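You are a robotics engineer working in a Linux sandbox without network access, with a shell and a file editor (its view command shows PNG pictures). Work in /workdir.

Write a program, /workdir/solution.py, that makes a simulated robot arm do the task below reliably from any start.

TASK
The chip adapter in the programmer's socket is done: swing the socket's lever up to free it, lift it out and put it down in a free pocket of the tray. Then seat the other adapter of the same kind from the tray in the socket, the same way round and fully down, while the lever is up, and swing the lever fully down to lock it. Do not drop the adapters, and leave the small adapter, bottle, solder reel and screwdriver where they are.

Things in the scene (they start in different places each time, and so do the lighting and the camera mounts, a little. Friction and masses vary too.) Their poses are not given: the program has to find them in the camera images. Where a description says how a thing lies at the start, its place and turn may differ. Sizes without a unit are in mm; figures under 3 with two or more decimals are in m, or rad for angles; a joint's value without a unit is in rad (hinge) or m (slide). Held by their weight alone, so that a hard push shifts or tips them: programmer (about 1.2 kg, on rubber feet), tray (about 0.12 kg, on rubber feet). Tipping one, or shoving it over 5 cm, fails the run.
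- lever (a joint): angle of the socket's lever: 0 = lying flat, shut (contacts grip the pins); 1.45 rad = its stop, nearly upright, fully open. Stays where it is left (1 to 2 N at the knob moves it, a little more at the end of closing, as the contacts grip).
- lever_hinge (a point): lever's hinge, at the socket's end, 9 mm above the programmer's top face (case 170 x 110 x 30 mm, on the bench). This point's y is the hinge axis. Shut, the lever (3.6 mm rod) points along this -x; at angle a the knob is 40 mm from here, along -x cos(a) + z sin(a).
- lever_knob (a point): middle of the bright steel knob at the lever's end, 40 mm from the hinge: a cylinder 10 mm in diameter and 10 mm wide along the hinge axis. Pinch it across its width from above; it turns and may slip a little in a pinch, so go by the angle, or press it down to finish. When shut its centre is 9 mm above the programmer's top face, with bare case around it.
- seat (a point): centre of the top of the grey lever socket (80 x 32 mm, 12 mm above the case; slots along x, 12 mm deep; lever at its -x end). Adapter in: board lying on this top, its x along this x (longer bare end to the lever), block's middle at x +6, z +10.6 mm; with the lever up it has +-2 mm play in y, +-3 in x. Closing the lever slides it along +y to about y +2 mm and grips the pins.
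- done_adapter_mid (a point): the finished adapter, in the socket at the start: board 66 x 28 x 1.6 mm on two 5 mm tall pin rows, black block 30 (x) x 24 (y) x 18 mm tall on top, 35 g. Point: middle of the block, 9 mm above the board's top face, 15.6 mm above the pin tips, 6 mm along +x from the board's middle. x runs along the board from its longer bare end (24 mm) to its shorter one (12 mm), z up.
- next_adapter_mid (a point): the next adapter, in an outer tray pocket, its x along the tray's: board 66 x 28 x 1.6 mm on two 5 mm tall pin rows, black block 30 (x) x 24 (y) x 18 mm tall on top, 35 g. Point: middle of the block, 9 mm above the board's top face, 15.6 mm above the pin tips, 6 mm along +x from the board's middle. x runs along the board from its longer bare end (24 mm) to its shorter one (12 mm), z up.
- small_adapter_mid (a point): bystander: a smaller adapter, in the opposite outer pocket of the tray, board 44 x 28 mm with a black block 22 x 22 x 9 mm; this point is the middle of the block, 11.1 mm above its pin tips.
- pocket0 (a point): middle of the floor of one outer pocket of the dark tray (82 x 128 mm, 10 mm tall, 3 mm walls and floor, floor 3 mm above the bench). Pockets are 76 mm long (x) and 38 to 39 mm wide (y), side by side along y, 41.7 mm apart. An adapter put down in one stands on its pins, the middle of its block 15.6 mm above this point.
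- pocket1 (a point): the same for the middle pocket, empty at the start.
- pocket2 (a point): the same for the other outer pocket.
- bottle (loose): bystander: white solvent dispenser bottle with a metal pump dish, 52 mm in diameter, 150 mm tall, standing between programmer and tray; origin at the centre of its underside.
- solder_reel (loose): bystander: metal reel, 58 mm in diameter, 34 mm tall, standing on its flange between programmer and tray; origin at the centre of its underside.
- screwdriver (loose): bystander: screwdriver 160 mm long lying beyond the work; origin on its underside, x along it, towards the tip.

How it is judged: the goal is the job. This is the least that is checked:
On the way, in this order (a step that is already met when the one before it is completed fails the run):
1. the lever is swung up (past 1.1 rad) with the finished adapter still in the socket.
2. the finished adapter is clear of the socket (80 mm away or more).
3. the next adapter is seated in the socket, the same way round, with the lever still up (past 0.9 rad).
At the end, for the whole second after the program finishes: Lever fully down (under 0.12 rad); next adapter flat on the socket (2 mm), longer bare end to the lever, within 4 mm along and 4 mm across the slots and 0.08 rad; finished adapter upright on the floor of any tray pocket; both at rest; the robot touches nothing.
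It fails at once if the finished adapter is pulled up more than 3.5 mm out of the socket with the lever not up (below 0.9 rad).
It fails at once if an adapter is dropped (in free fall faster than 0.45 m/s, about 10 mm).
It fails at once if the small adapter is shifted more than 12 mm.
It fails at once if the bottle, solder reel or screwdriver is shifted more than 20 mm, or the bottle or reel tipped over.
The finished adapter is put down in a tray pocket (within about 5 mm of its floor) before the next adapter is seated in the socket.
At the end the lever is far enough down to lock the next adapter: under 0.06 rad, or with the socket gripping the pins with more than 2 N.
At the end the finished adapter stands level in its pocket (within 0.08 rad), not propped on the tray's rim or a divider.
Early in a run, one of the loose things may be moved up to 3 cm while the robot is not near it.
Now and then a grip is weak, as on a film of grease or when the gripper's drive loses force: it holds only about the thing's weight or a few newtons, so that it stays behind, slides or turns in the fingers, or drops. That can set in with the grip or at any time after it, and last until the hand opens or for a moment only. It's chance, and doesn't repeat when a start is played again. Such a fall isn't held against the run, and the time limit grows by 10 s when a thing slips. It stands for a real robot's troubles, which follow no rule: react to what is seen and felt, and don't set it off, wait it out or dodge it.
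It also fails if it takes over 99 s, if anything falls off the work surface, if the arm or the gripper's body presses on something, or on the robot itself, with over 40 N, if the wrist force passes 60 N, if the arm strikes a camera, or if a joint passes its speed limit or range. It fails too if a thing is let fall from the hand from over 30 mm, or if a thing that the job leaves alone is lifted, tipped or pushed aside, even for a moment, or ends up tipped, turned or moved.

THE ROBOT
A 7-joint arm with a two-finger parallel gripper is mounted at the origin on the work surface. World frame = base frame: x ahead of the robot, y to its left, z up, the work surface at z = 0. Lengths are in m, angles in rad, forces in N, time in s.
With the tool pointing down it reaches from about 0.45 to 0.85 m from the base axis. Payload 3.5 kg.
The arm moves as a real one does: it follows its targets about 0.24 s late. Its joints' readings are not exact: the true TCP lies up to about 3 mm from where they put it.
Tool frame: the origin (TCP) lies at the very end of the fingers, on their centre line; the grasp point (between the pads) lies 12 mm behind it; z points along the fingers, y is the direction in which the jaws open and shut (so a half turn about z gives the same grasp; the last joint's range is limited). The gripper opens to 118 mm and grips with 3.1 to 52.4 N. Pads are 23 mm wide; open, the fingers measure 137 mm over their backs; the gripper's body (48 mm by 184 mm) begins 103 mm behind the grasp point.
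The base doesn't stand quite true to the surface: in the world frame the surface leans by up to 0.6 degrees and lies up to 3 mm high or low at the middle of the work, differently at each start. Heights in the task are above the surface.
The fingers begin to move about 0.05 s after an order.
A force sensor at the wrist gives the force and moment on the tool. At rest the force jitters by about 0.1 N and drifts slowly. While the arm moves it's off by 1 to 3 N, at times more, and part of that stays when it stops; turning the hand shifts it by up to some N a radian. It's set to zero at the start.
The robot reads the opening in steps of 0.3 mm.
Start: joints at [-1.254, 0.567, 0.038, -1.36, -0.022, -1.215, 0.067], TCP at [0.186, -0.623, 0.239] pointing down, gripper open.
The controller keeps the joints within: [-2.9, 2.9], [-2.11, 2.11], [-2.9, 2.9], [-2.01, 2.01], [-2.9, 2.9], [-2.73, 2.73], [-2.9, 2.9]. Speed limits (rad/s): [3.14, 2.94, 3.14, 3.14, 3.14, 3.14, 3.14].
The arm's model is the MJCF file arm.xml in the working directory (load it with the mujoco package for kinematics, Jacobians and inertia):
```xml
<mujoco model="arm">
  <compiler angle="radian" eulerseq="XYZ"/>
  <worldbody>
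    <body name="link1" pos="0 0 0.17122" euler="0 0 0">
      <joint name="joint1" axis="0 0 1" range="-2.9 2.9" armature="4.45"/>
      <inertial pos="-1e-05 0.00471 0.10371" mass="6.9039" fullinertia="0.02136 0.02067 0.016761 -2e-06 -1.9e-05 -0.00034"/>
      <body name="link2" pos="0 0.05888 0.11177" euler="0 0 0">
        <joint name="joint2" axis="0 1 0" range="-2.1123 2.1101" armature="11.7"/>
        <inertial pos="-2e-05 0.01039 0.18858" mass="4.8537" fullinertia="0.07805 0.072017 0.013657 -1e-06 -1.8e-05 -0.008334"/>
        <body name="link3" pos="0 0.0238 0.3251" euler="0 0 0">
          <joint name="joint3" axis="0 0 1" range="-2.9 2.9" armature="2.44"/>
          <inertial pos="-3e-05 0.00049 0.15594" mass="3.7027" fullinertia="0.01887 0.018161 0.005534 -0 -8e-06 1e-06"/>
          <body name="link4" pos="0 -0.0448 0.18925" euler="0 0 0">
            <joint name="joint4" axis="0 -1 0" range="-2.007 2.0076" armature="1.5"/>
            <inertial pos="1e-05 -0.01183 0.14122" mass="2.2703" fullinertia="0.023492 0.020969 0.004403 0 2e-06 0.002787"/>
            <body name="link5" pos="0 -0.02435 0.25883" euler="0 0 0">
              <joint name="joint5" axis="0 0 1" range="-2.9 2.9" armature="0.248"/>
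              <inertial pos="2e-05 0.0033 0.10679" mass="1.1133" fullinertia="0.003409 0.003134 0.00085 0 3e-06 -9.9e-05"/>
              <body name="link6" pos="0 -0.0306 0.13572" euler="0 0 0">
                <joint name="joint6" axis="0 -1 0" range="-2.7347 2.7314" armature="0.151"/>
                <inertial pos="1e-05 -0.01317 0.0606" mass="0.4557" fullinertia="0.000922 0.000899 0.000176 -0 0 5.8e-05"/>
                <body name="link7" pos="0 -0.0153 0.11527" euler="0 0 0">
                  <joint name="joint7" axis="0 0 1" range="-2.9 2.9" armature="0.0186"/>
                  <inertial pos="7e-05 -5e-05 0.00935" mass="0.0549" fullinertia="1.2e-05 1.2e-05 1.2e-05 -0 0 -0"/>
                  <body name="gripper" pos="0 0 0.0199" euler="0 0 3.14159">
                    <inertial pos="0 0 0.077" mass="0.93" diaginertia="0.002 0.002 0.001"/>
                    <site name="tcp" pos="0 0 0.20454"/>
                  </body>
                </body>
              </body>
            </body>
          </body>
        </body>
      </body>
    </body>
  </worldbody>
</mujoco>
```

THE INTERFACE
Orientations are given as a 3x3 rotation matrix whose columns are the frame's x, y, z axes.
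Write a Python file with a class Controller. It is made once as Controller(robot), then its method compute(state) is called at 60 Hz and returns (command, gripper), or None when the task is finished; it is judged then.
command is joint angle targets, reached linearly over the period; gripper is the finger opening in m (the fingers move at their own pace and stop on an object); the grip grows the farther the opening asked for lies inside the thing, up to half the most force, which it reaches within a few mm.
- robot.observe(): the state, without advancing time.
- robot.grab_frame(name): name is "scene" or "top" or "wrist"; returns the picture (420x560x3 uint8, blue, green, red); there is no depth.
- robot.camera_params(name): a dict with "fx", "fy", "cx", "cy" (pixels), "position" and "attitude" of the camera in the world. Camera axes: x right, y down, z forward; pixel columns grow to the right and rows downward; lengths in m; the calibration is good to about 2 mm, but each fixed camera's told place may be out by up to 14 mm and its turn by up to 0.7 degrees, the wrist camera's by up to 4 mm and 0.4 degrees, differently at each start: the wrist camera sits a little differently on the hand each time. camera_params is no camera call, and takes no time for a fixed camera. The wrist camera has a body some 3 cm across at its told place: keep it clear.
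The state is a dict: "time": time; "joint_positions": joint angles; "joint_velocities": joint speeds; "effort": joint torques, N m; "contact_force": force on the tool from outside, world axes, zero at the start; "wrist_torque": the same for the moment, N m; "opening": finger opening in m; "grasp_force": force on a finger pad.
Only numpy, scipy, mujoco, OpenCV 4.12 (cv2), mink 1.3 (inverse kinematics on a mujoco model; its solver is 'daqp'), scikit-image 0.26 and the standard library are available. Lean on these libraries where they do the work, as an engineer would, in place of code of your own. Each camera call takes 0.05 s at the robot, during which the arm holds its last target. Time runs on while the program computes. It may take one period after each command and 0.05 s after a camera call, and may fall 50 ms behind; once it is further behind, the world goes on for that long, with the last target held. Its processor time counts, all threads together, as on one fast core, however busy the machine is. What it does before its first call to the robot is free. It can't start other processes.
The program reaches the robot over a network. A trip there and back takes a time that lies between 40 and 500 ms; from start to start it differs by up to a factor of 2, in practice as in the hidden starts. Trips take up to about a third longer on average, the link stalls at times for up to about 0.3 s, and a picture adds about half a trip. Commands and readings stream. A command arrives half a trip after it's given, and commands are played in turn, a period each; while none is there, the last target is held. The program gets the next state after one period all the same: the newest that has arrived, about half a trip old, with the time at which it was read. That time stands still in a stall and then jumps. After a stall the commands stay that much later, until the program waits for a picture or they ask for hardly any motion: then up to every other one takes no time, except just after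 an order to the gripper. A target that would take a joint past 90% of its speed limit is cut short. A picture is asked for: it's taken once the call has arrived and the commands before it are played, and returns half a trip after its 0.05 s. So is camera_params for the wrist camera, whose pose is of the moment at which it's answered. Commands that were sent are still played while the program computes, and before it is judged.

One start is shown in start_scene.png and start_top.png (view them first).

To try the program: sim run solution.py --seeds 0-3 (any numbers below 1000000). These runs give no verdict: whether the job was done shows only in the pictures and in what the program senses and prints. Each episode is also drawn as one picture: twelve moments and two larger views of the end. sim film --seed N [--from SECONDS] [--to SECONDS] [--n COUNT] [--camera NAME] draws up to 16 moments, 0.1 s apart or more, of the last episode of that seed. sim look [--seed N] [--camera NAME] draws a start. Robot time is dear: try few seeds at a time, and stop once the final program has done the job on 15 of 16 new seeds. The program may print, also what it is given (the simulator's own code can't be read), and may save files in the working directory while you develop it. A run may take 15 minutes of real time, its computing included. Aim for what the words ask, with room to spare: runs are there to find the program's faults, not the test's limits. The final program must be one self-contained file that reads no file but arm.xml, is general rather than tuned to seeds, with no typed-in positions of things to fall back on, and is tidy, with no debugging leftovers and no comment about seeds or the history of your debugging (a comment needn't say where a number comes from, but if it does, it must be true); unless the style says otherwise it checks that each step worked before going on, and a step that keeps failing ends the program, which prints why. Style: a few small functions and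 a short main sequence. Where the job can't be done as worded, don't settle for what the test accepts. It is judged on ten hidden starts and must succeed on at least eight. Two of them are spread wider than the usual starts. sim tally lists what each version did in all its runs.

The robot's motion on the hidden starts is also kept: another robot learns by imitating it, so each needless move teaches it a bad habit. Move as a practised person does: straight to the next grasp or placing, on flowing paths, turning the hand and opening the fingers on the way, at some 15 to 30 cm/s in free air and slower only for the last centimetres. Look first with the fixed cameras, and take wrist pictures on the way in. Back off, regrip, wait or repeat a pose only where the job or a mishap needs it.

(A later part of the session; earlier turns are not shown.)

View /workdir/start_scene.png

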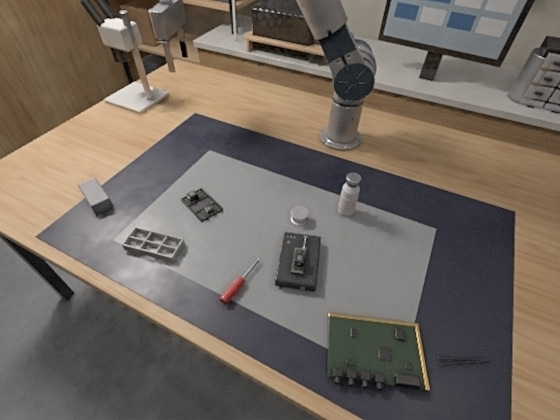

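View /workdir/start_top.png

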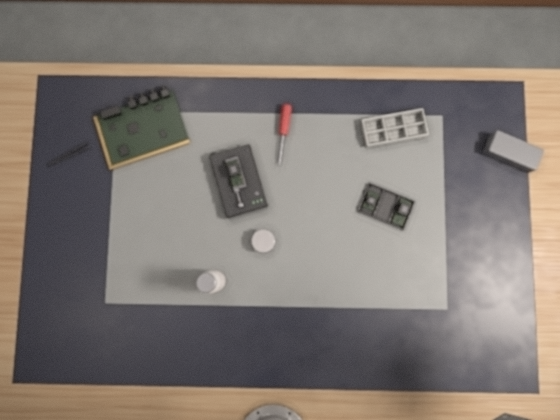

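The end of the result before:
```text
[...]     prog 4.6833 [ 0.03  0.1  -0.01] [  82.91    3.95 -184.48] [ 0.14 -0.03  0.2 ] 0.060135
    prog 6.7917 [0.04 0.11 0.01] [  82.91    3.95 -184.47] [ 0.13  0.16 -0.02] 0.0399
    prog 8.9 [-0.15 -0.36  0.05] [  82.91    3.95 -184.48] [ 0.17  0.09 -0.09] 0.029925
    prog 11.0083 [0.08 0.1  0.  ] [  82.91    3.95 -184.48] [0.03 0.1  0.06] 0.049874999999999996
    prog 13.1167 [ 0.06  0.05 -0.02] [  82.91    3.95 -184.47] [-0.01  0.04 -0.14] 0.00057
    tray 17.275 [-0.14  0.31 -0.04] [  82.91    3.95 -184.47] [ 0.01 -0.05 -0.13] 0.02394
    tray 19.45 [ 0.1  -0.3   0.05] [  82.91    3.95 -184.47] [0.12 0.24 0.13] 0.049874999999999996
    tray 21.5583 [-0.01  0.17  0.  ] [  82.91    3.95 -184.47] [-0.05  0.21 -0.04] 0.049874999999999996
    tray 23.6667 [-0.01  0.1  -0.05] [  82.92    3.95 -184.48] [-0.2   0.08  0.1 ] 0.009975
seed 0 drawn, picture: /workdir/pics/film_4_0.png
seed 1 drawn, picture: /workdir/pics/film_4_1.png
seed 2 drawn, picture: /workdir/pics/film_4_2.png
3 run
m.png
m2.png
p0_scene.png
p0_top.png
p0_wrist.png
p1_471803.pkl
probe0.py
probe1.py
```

```bash
cd /workdir; mv dev/p1_471803.pkl dev/p1_s2.pkl; python -c "
import cv2,numpy as np,pickle
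D,L=pickle.load(open('dev/p1_s2.pkl','rb'))
a=[cv2.resize(d['im'],None,fx=1.6,fy=1.6,interpolation=cv2.INTER_CUBIC) for d in D[3:]]
cv2.imwrite('dev/m.png',np.vstack([np.hstack(a[:2]),np.hstack(a[2:4])]))
cv2.imwrite('dev/m2.png',np.vstack([np.hstack(a[4:6]),np.hstack(a[6:8])]))
print(D[3]['c'])
"
```

View /workdir/dev/m.png

View /workdir/dev/m2.png

View /workdir/pics/film_4_2.png

```text
{'fx': 424.0168725851803, 'fy': 424.0168725851803, 'cx': 279.7859935237287, 'cy': 213.88288993265226, 'position': array([0.54632368, 0.14086714, 0.38447507]), 'attitude': array([[ 5.10663469e-01, -8.27673426e-01, -2.32764951e-01],
       [-8.59780627e-01, -4.91496348e-01, -1.38595140e-01],
       [ 3.08390682e-04,  2.70902270e-01, -9.62606807e-01]])}
```

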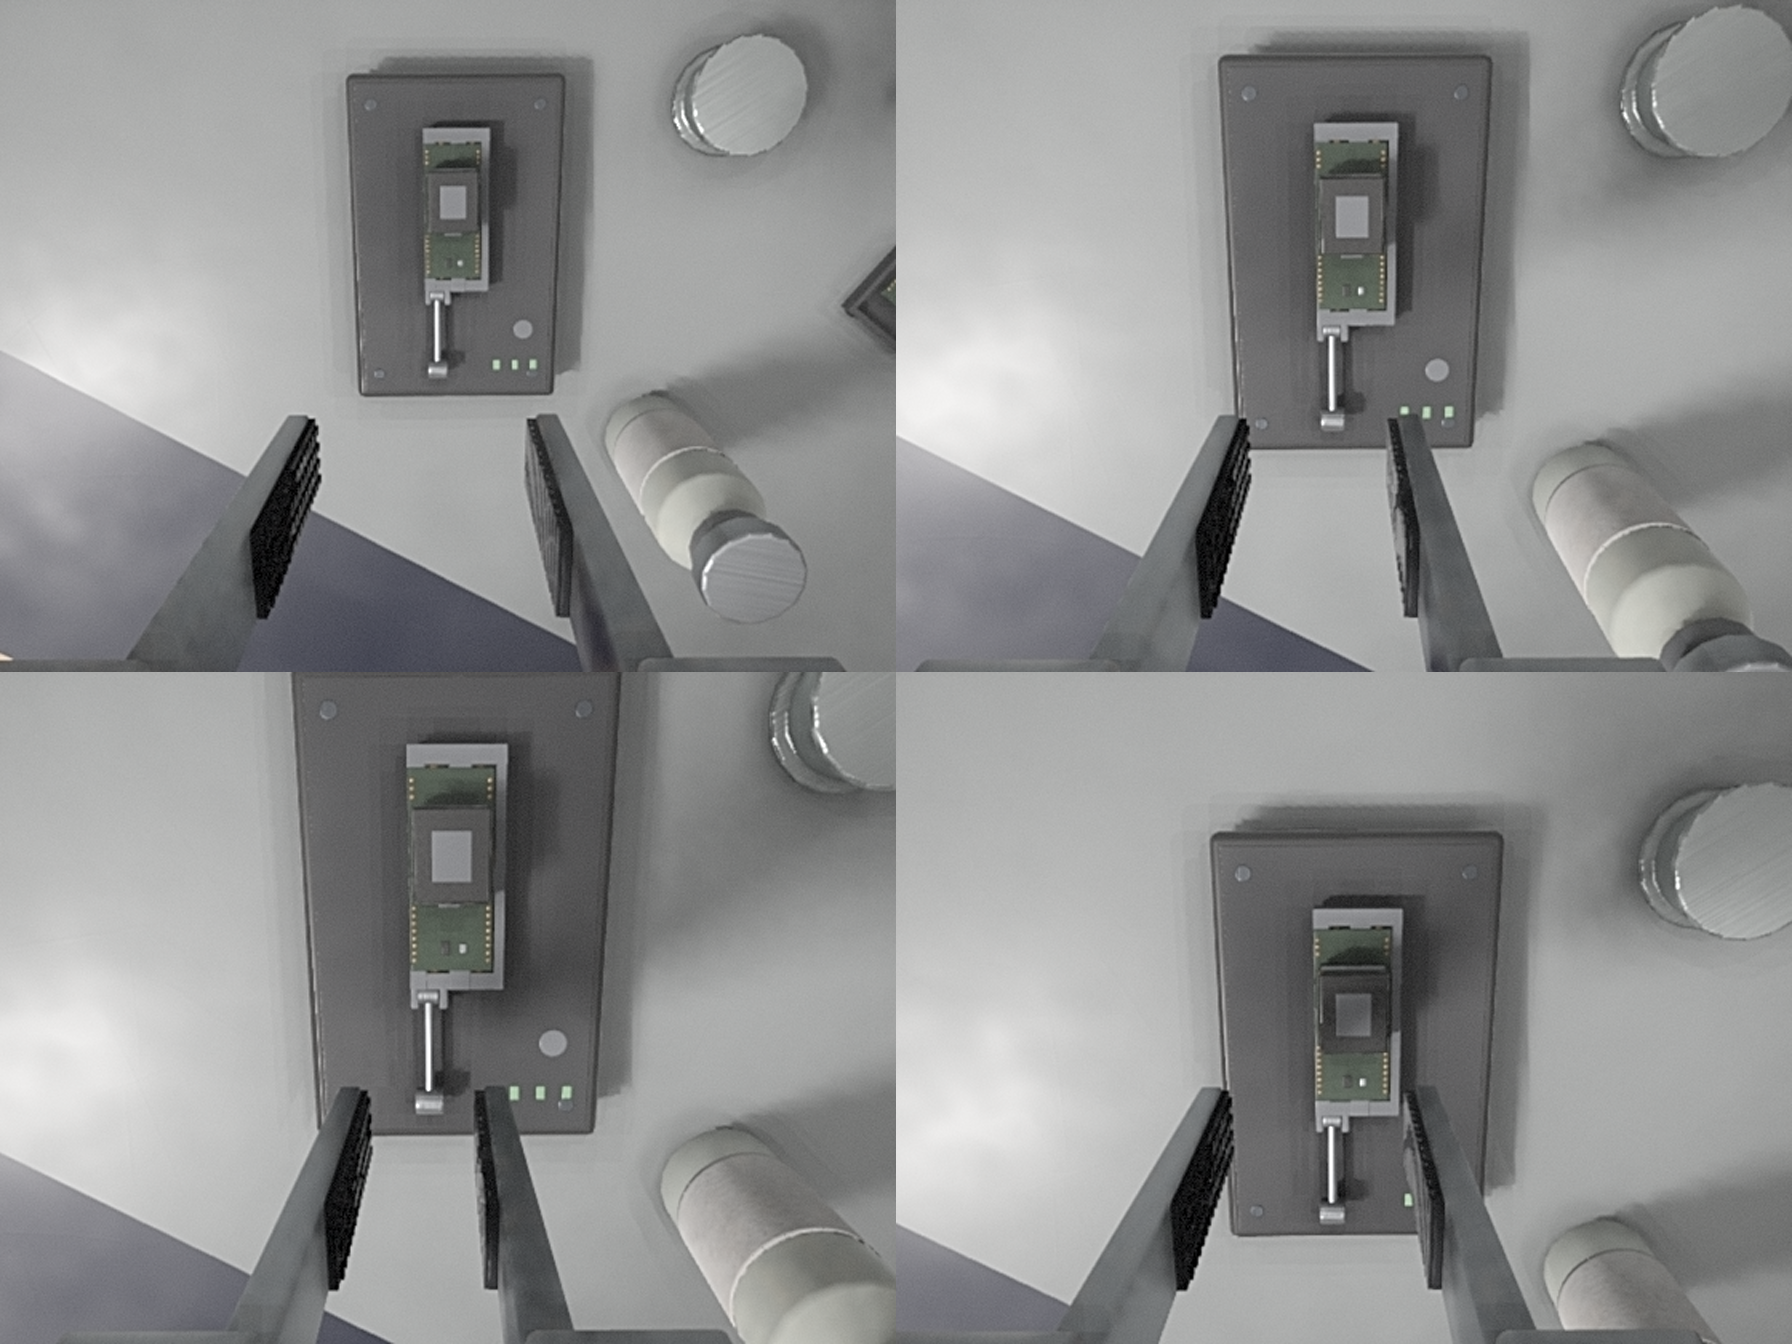

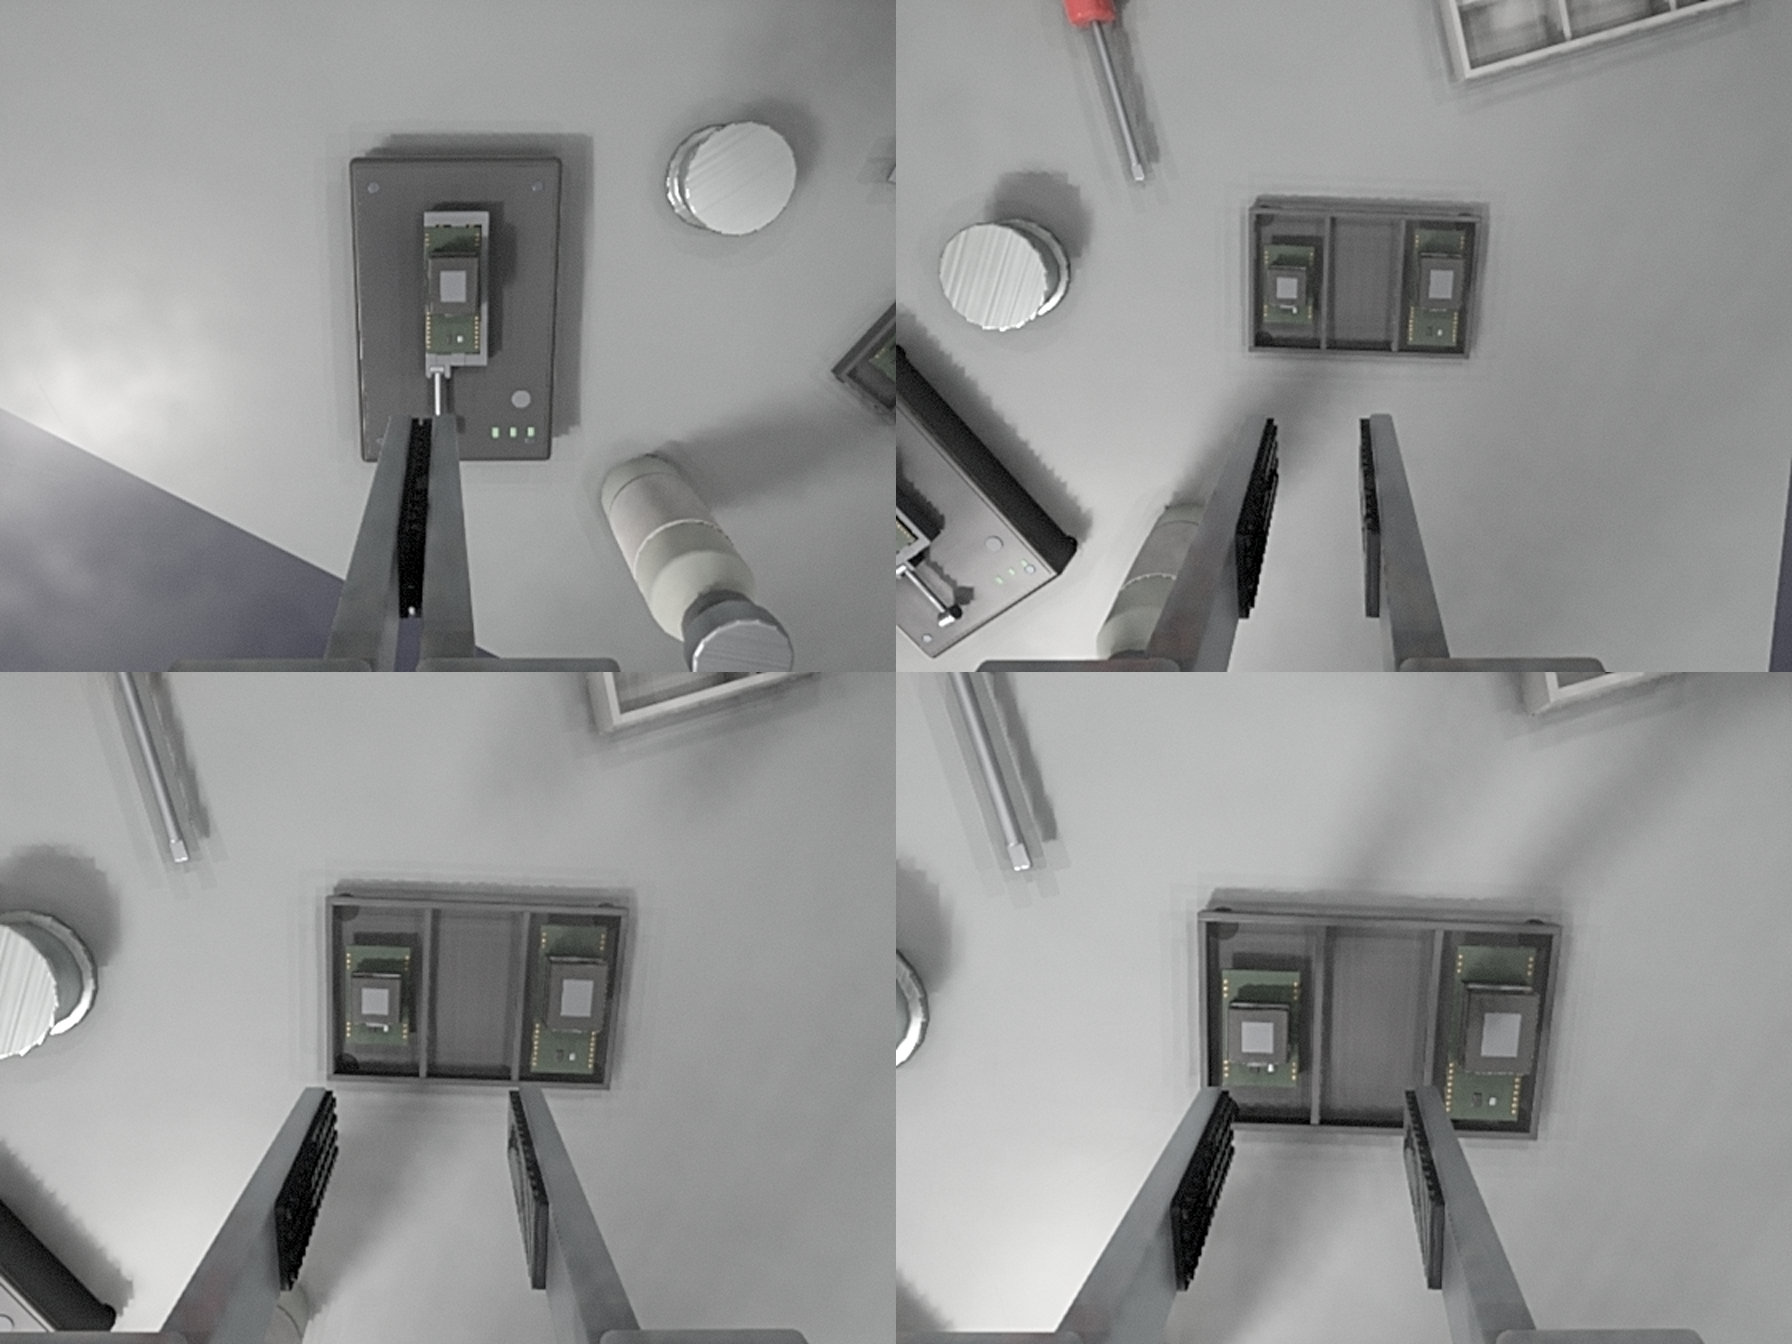

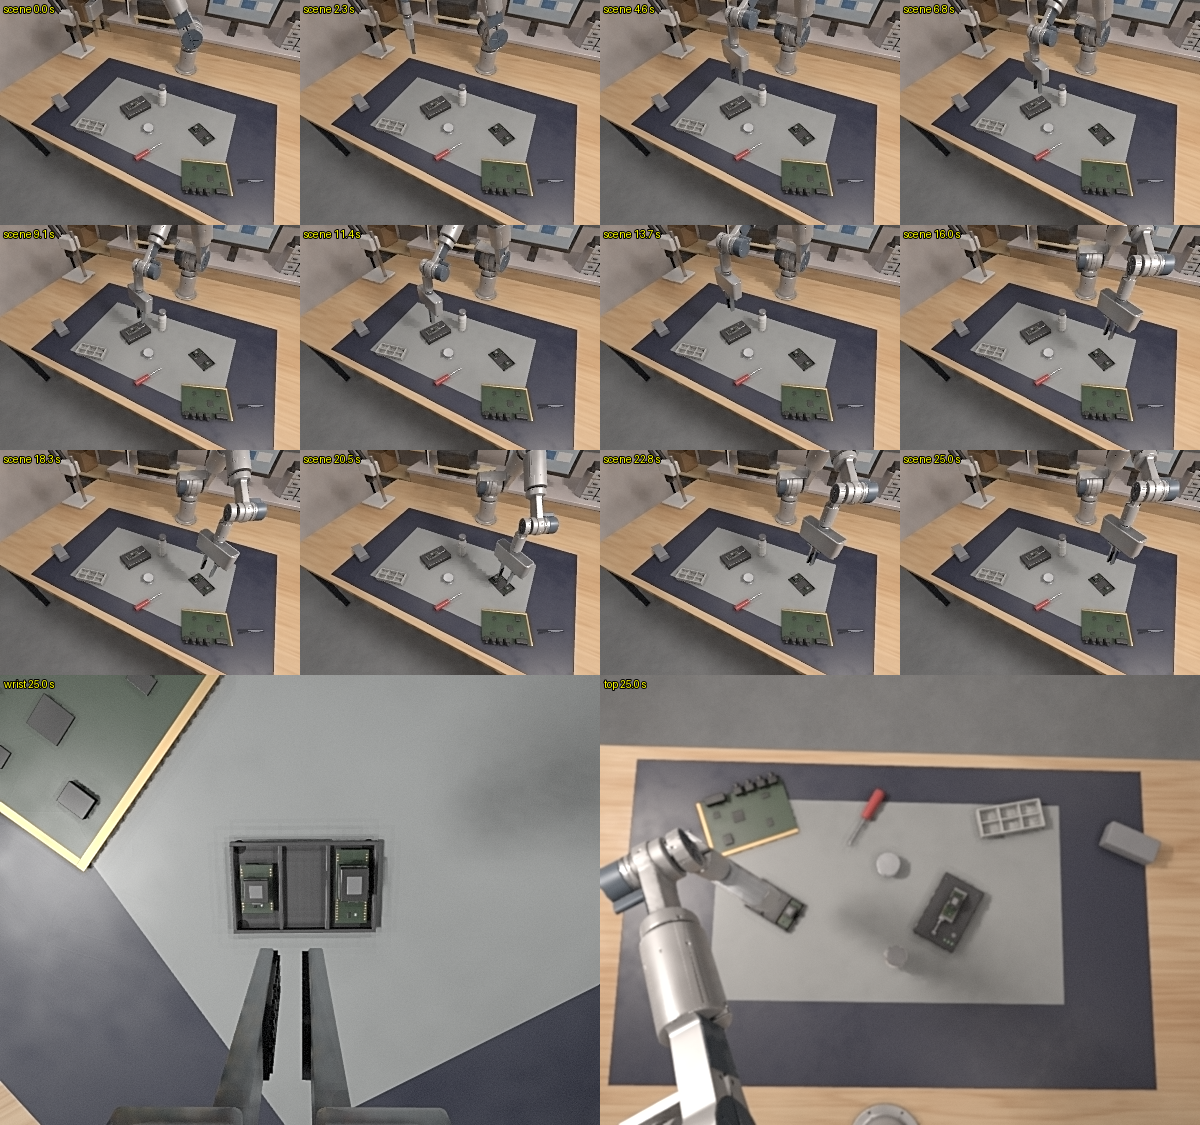

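```bash
cd /workdir; cat > dev/u.py <<'E'
import cv2,numpy as np,pickle
from scipy.spatial.transform import Rotation as Rot
def crop(im,x0,y0,w,h,k):
    c=cv2.resize(im[y0:y0+h,x0:x0+w],None,fx=k,fy=k,interpolation=cv2.INTER_CUBIC)
    for x in range(-(-x0//10)*10,x0+w,10):
        u=int((x-x0+.5)*k); cv2.line(c,(u,0),(u,8),(0,0,255)); cv2.putText(c,str(x),(u-12,20),0,.4,(0,0,255))
    for y in range(-(-y0//10)*10,y0+h,10):
        u=int((y-y0+.5)*k); cv2.line(c,(0,u),(8,u),(0,0,255)); cv2.putText(c,str(y),(10,u+4),0,.4,(0,0,255))
    return c
E
cd dev; python -c "
from u import *
D,L=pickle.load(open('p1_s2.pkl','rb'))
cv2.imwrite('m.png',np.hstack([crop(D[5]['im'],240,35,90,185,7),crop(D[10]['im'],330,130,100,185,7)]))
cv2.imwrite('m2.png',np.vstack([np.hstack([crop(D[2]['im'],60,245,110,160,4),crop(D[2]['im'],380,245,110,160,4),crop(D[3]['im'],130,245,110,160,4),crop(D[3]['im'],300,245,110,160,4)]),np.hstack([crop(D[7]['im'],160,245,220,160,4),crop(D[8]['im'],160,245,220,160,4)])]))
t=np.array([l[0]['time'] for l in L]);q=np.array([l[0]['joint_positions'] for l in L]);c=np.array([l[1] for l in L])
import mujoco
m=mujoco.MjModel.from_xml_path('../arm.xml');d=mujoco.MjData(m)
def fk(q): d.qpos[:]=q;mujoco.mj_kinematics(m,d);return d.site_xpos[0].copy()
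for i in range(225,460,5): print(t[i],(fk(c[i])*1e3).round(1),((fk(q[i])-fk(c[i]))*1e3).round(2),L[i][0]['contact_force'].round(1),round(L[i][0]['opening'],4))
"
```

View /workdir/dev/m.png

View /workdir/dev/m2.png

```text
4.4417 [473.  101.9 200. ] [-0.02 -0.18  0.04] [-0.1  1.1 -0.1] 0.0601
4.5333 [473.  101.9 200. ] [-0.01 -0.1   0.02] [-0.1  1.2 -0.2] 0.0601
4.95 [473.  101.9 199.6] [-0.   -0.    0.36] [-0.   1.  -0.1] 0.0601
5.0333 [473.  101.9 197.5] [-0.   -0.    2.48] [-0.1  1.1 -0.2] 0.0596
5.1167 [473.  101.9 192.8] [-0.    0.    7.24] [-0.   1.1 -0. ] 0.0476
5.2 [473.  101.9 185.3] [-0.02 -0.   14.56] [-0.1  1.2 -0. ] 0.0413
5.2833 [473.  101.9 175.7] [-0.12 -0.03 23.52] [-0.2  1.1 -0.1] 0.0402
5.3667 [473.  101.9 165. ] [ 1.36  0.4  32.63] [-0.3  0.9  0.3] 0.0399
5.45 [473.  101.9 154.3] [ 2.85  0.83 38.69] [0.4 1.1 0.3] 0.0399
5.5333 [473.  101.9 144.7] [ 1.85  0.54 40.25] [0.4 1.2 0.6] 0.0399
5.6083 [473.  101.9 137.2] [ 1.21  0.36 39.18] [-0.   1.5 -0. ] 0.0399
5.7 [473.  101.9 132.5] [ 0.74  0.22 32.79] [-0.2  0.9 -0.4] 0.0399
5.7833 [473.  101.9 130.4] [ 0.41  0.13 25.01] [ 0.3  1.4 -0.5] 0.0399
5.8583 [473.  101.9 130. ] [ 0.17  0.06 17.42] [ 0.2  1.  -0.1] 0.0399
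5.95 [473.  101.9 130. ] [-0.03  0.01  9.79] [-0.4  1.3 -0.6] 0.0399
6.0333 [473.  101.9 130. ] [-0.1  -0.01  5.24] [0.1 0.7 0.2] 0.0399
6.1167 [473.  101.9 130. ] [-0.04  0.    2.73] [ 0.1  1.4 -0.2] 0.0399
6.2 [473.  101.9 130. ] [0.07 0.04 1.54] [-0.2  1.4  0.1] 0.0399
6.2833 [473.  101.9 130. ] [0.14 0.05 0.97] [-0.1  1.2 -0.1] 0.0399
6.3667 [473.  101.9 130. ] [0.15 0.06 0.64] [-0.2  1.1 -0.1] 0.0399
6.45 [473.  101.9 130. ] [0.12 0.05 0.41] [-0.1  1.2 -0. ] 0.0399
6.5333 [473.  101.9 130. ] [0.09 0.04 0.26] [-0.1  1.3 -0. ] 0.0399
6.6167 [473.  101.9 130. ] [0.06 0.03 0.16] [-0.1  1.2  0. ] 0.0399
6.7 [473.  101.9 130. ] [0.04 0.03 0.1 ] [-0.1  1.1  0.1] 0.0399
7.125 [472.9 101.9 129.8] [0.09 0.07 0.24] [0.1 1.3 0.2] 0.0399
7.2083 [472.4 101.6 128.4] [0.61 0.38 1.6 ] [0.  1.1 0.1] 0.0396
7.2917 [471.2 100.9 125.3] [1.77 1.07 4.65] [0.1 1.1 0.1] 0.0322
7.3667 [469.4  99.8 120.6] [3.42 2.1  9.31] [-0.2  1.1  0.4] 0.0305
7.45 [467.1  98.4 114.4] [ 5.78  3.51 14.81] [0.2 1.2 0.4] 0.0302
7.5417 [464.4  96.8 107.5] [ 7.65  4.85 19.76] [-0.2  1.1  0.4] 0.0299
7.625 [463.1  95.6 101.1] [ 7.63  5.76 22.96] [-0.1  1.2  0.1] 0.0299
7.7083 [462.9  94.6  95.6] [ 5.96  6.18 23.81] [0.3 1.1 0.4] 0.0299
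7.7833 [462.7  93.8  91.2] [ 4.12  6.36 23.03] [-0.2  0.5  0.5] 0.0299
7.875 [462.5  93.3  88.4] [ 2.74  6.08 19.15] [ 0.1  1.4 -0.1] 0.0299
7.9583 [462.4  93.1  87.2] [ 1.95  4.42 14.52] [0.5 1.6 0.2] 0.0299
8.0417 [462.4  93.1  86.9] [1.15 1.95 9.54] [-0.4  1.1 -0.3] 0.0299
8.125 [462.4  93.1  86.9] [0.58 0.68 5.48] [ 0.4  1.1 -0.1] 0.0299
8.2083 [462.4  93.1  86.9] [0.24 0.35 2.81] [ 0.   1.5 -0.5] 0.0299
8.2917 [462.4  93.1  86.9] [0.11 0.31 1.4 ] [-0.3  1.3  0.2] 0.0299
8.375 [462.4  93.1  86.9] [0.12 0.3  0.8 ] [-0.1  1.1  0.3] 0.0299
8.4583 [462.4  93.1  86.9] [0.15 0.25 0.54] [-0.   1.1  0.1] 0.0299
8.5417 [462.4  93.1  86.9] [0.15 0.18 0.38] [-0.1  1.2  0.1] 0.0299
8.6167 [462.4  93.1  86.9] [0.12 0.11 0.27] [-0.1  1.2  0.1] 0.0299
8.7083 [462.4  93.1  86.9] [0.09 0.06 0.17] [-0.   1.   0.1] 0.0299
8.7917 [462.4  93.1  86.9] [0.07 0.03 0.11] [0.  1.3 0.1] 0.0299
8.875 [462.4  93.1  86.9] [0.04 0.02 0.06] [-0.1  1.1  0.2] 0.0299
9.2917 [465.4  93.8  87.8] [-2.95 -0.7  -0.89] [-0.2  1.4  0.2] 0.0299
```

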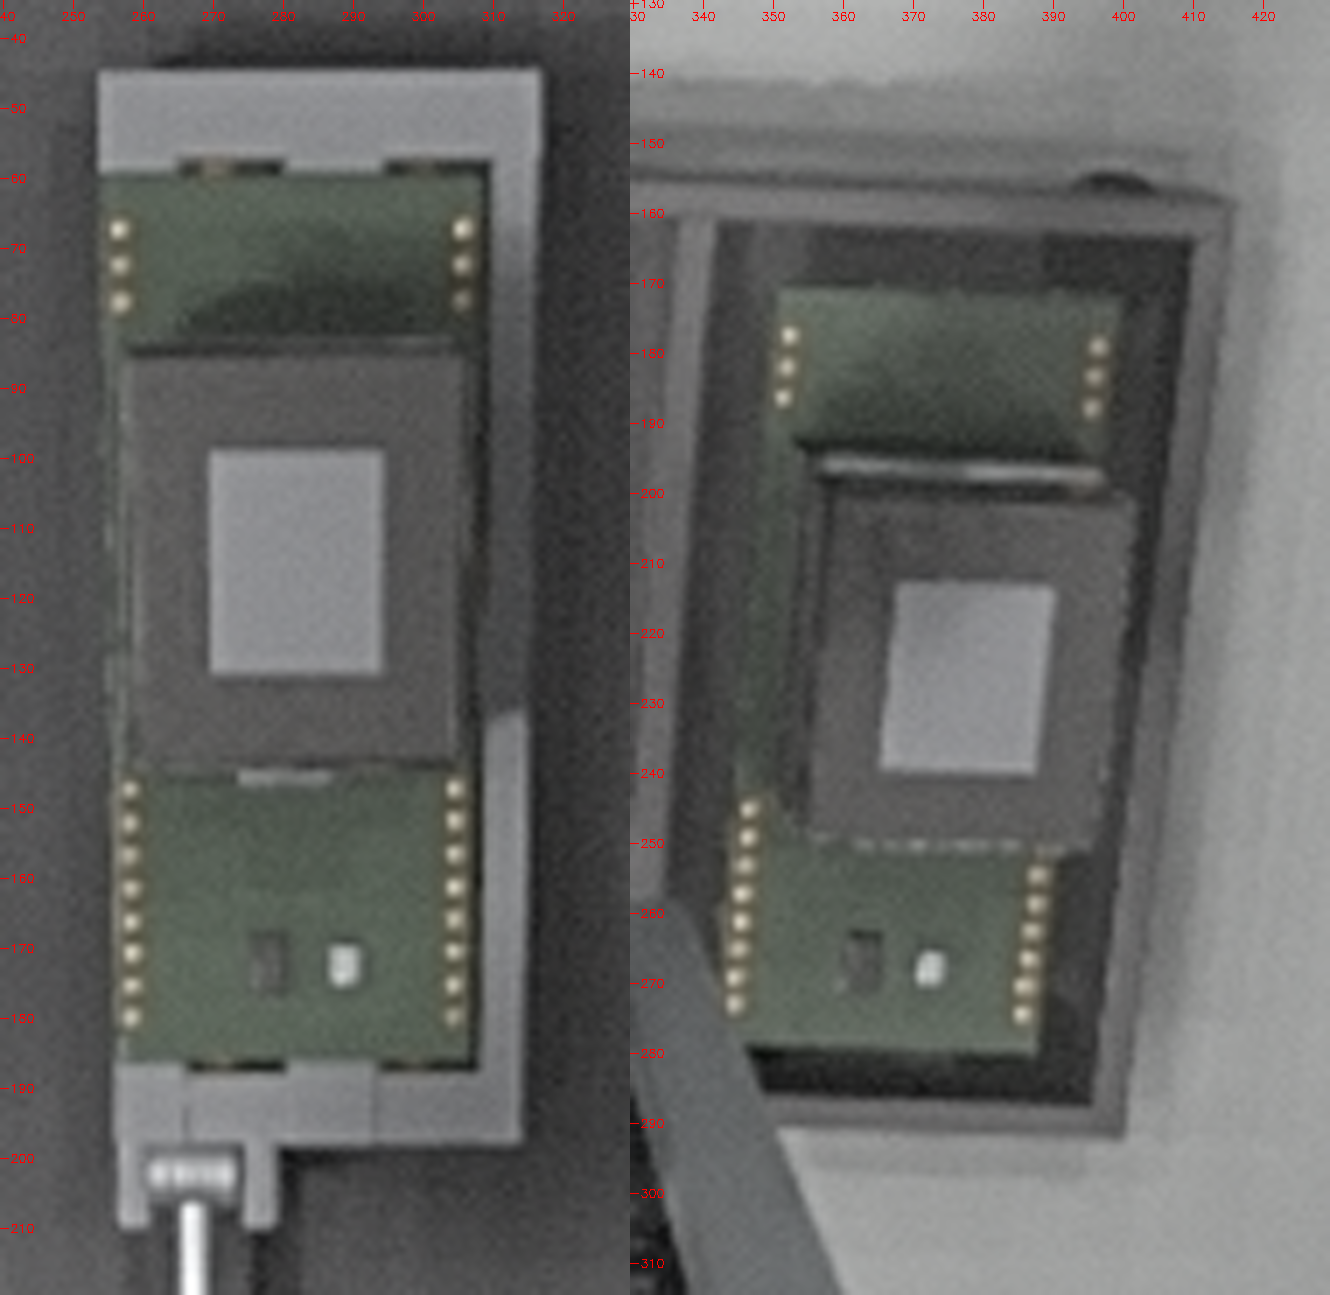

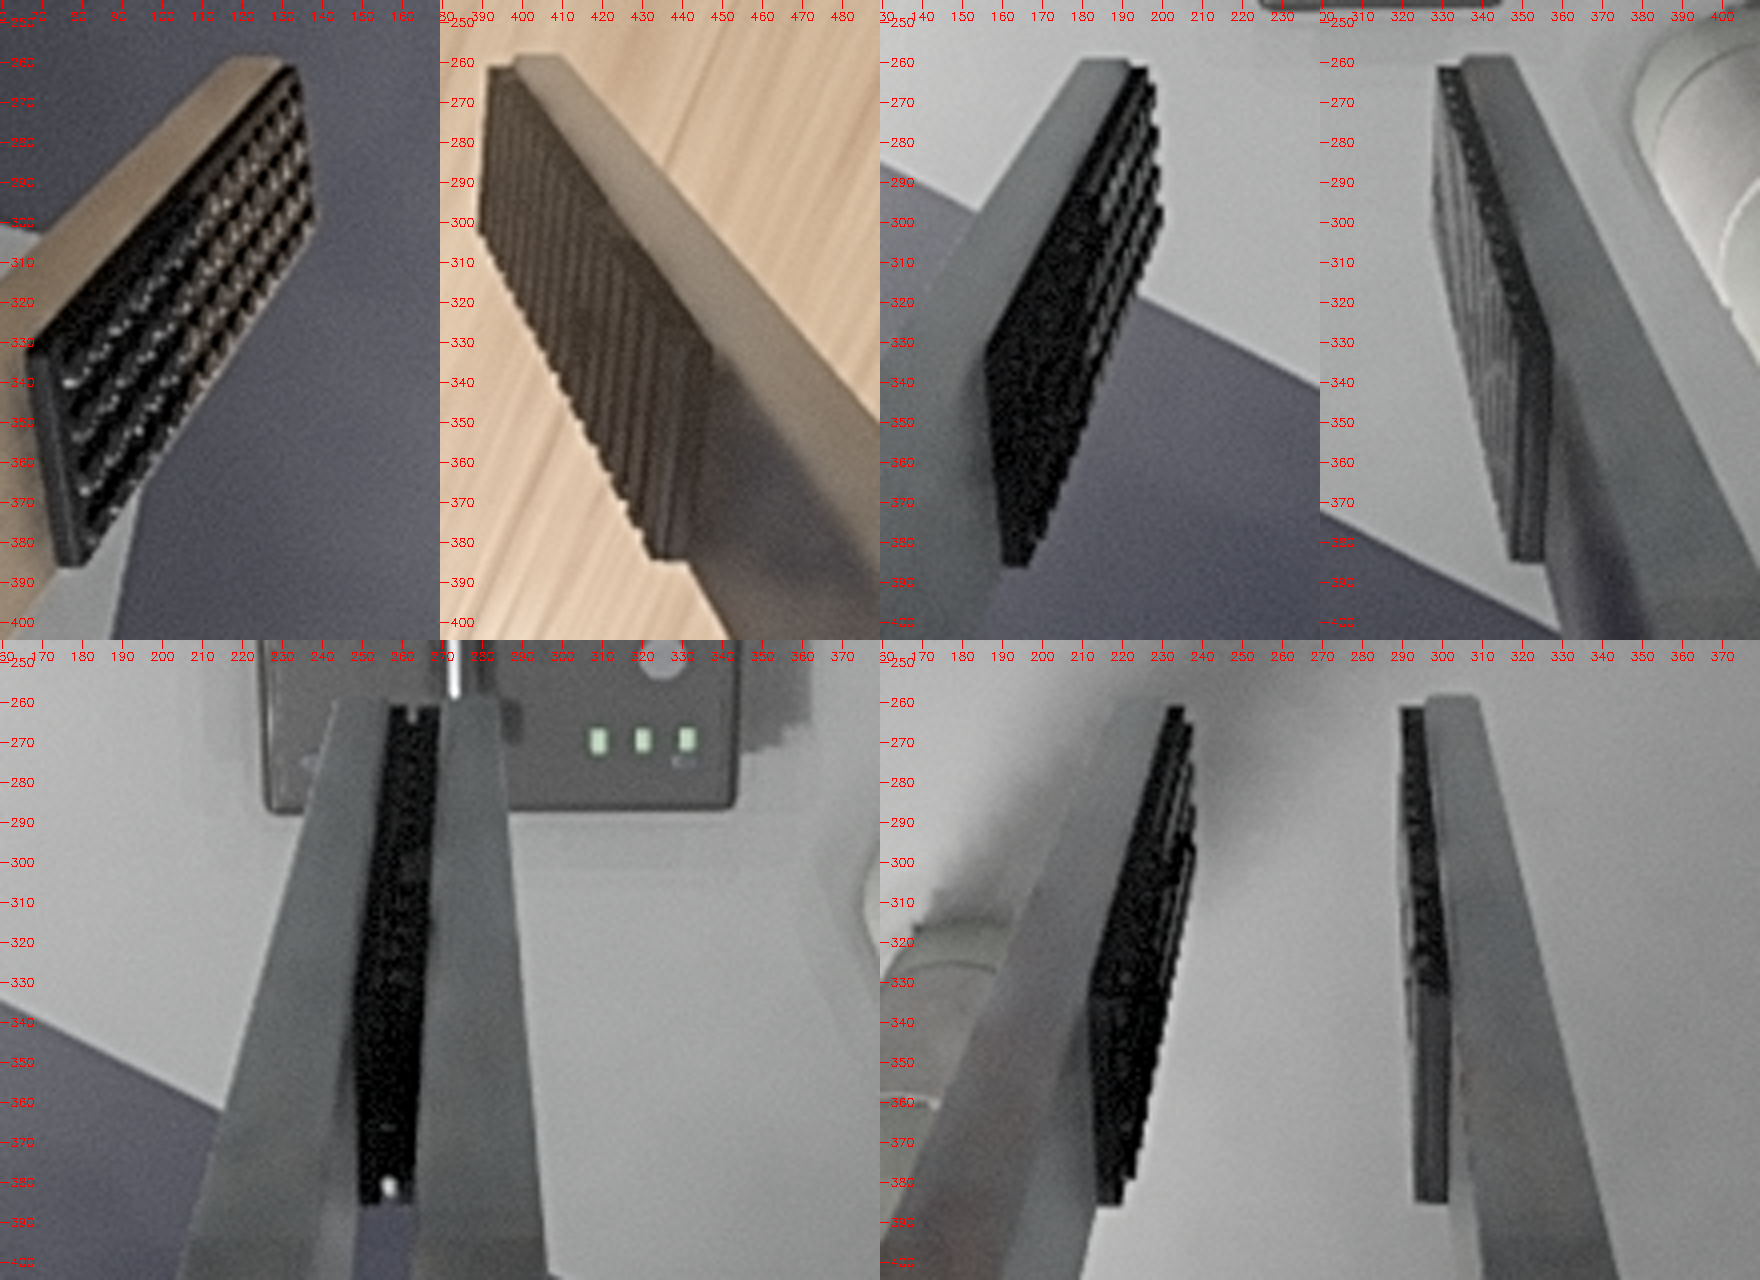

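```bash
cd /workdir; mv dev/p1_s2.pkl dev/p1_s1.pkl; mkdir -p dev/looks; time (for i in $(seq 10 39); do for c in top scene; do sim look --seed $i --camera $c >/dev/null; cp pics/look_$i.png dev/looks/${c}_$i.png; done; done); cd dev; python -c "
from u import *
a=[cv2.resize(cv2.imread(f'looks/top_{i}.png')[90:330,90:460],None,fx=1,fy=1) for i in range(10,40)]
cv2.imwrite('m.png',np.vstack([np.hstack(a[i:i+5]) for i in range(0,30,5)]))
D,L=pickle.load(open('p1_s1.pkl','rb'))
t=np.array([l[0]['time'] for l in L]);q=np.array([l[0]['joint_positions'] for l in L]);c=np.array([l[1] for l in L])
from scipy import signal,optimize
for a,b in((0,230),(230,340),(560,670),(670,900),(900,1010)):
  tt=np.arange(b-a)/60
  for j in (0,1,3,5,6):
    if np.ptp(c[a:b,j])<.03: continue
    def f(p):
      y=signal.lsim(([1],[p[2],p[1],1]),c[a:b,j]-c[a,j],tt)[1]
      return np.interp(t[a:b]-t[a]-p[0],tt,y)+c[a,j]-q[a:b,j]
    r=optimize.least_squares(f,[.1,.2,.005],bounds=([0,0,1e-5],1));print(a,j,r.x.round(4),np.abs(r.fun).max().round(5),np.ptp(c[a:b,j]).round(2))
"
```

View /workdir/dev/m.png

```text
cp: cannot stat 'pics/look_10.png': No such file or directory
cp: cannot stat 'pics/look_10.png': No such file or directory
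cp: cannot stat 'pics/look_11.png': No such file or directory
cp: cannot stat 'pics/look_11.png': No such file or directory
cp: cannot stat 'pics/look_12.png': No such file or directory

real	1m24.314s
user	0m2.222s
sys	0m0.694s
[ WARN:0@0.818] global loadsave.cpp:275 findDecoder imread_('looks/top_10.png'): can't open/read file: check file path/integrity
Traceback (most recent call last):
  File "<string>", line 3, in <module>
    a=[cv2.resize(cv2.imread(f'looks/top_{i}.png')[90:330,90:460],None,fx=1,fy=1) for i in range(10,40)]
                  ~~~~~~~~~~~~~~~~~~~~~~~~~~~~~~~~^^^^^^^^^^^^^^^
TypeError: 'NoneType' object is not subscriptable
```

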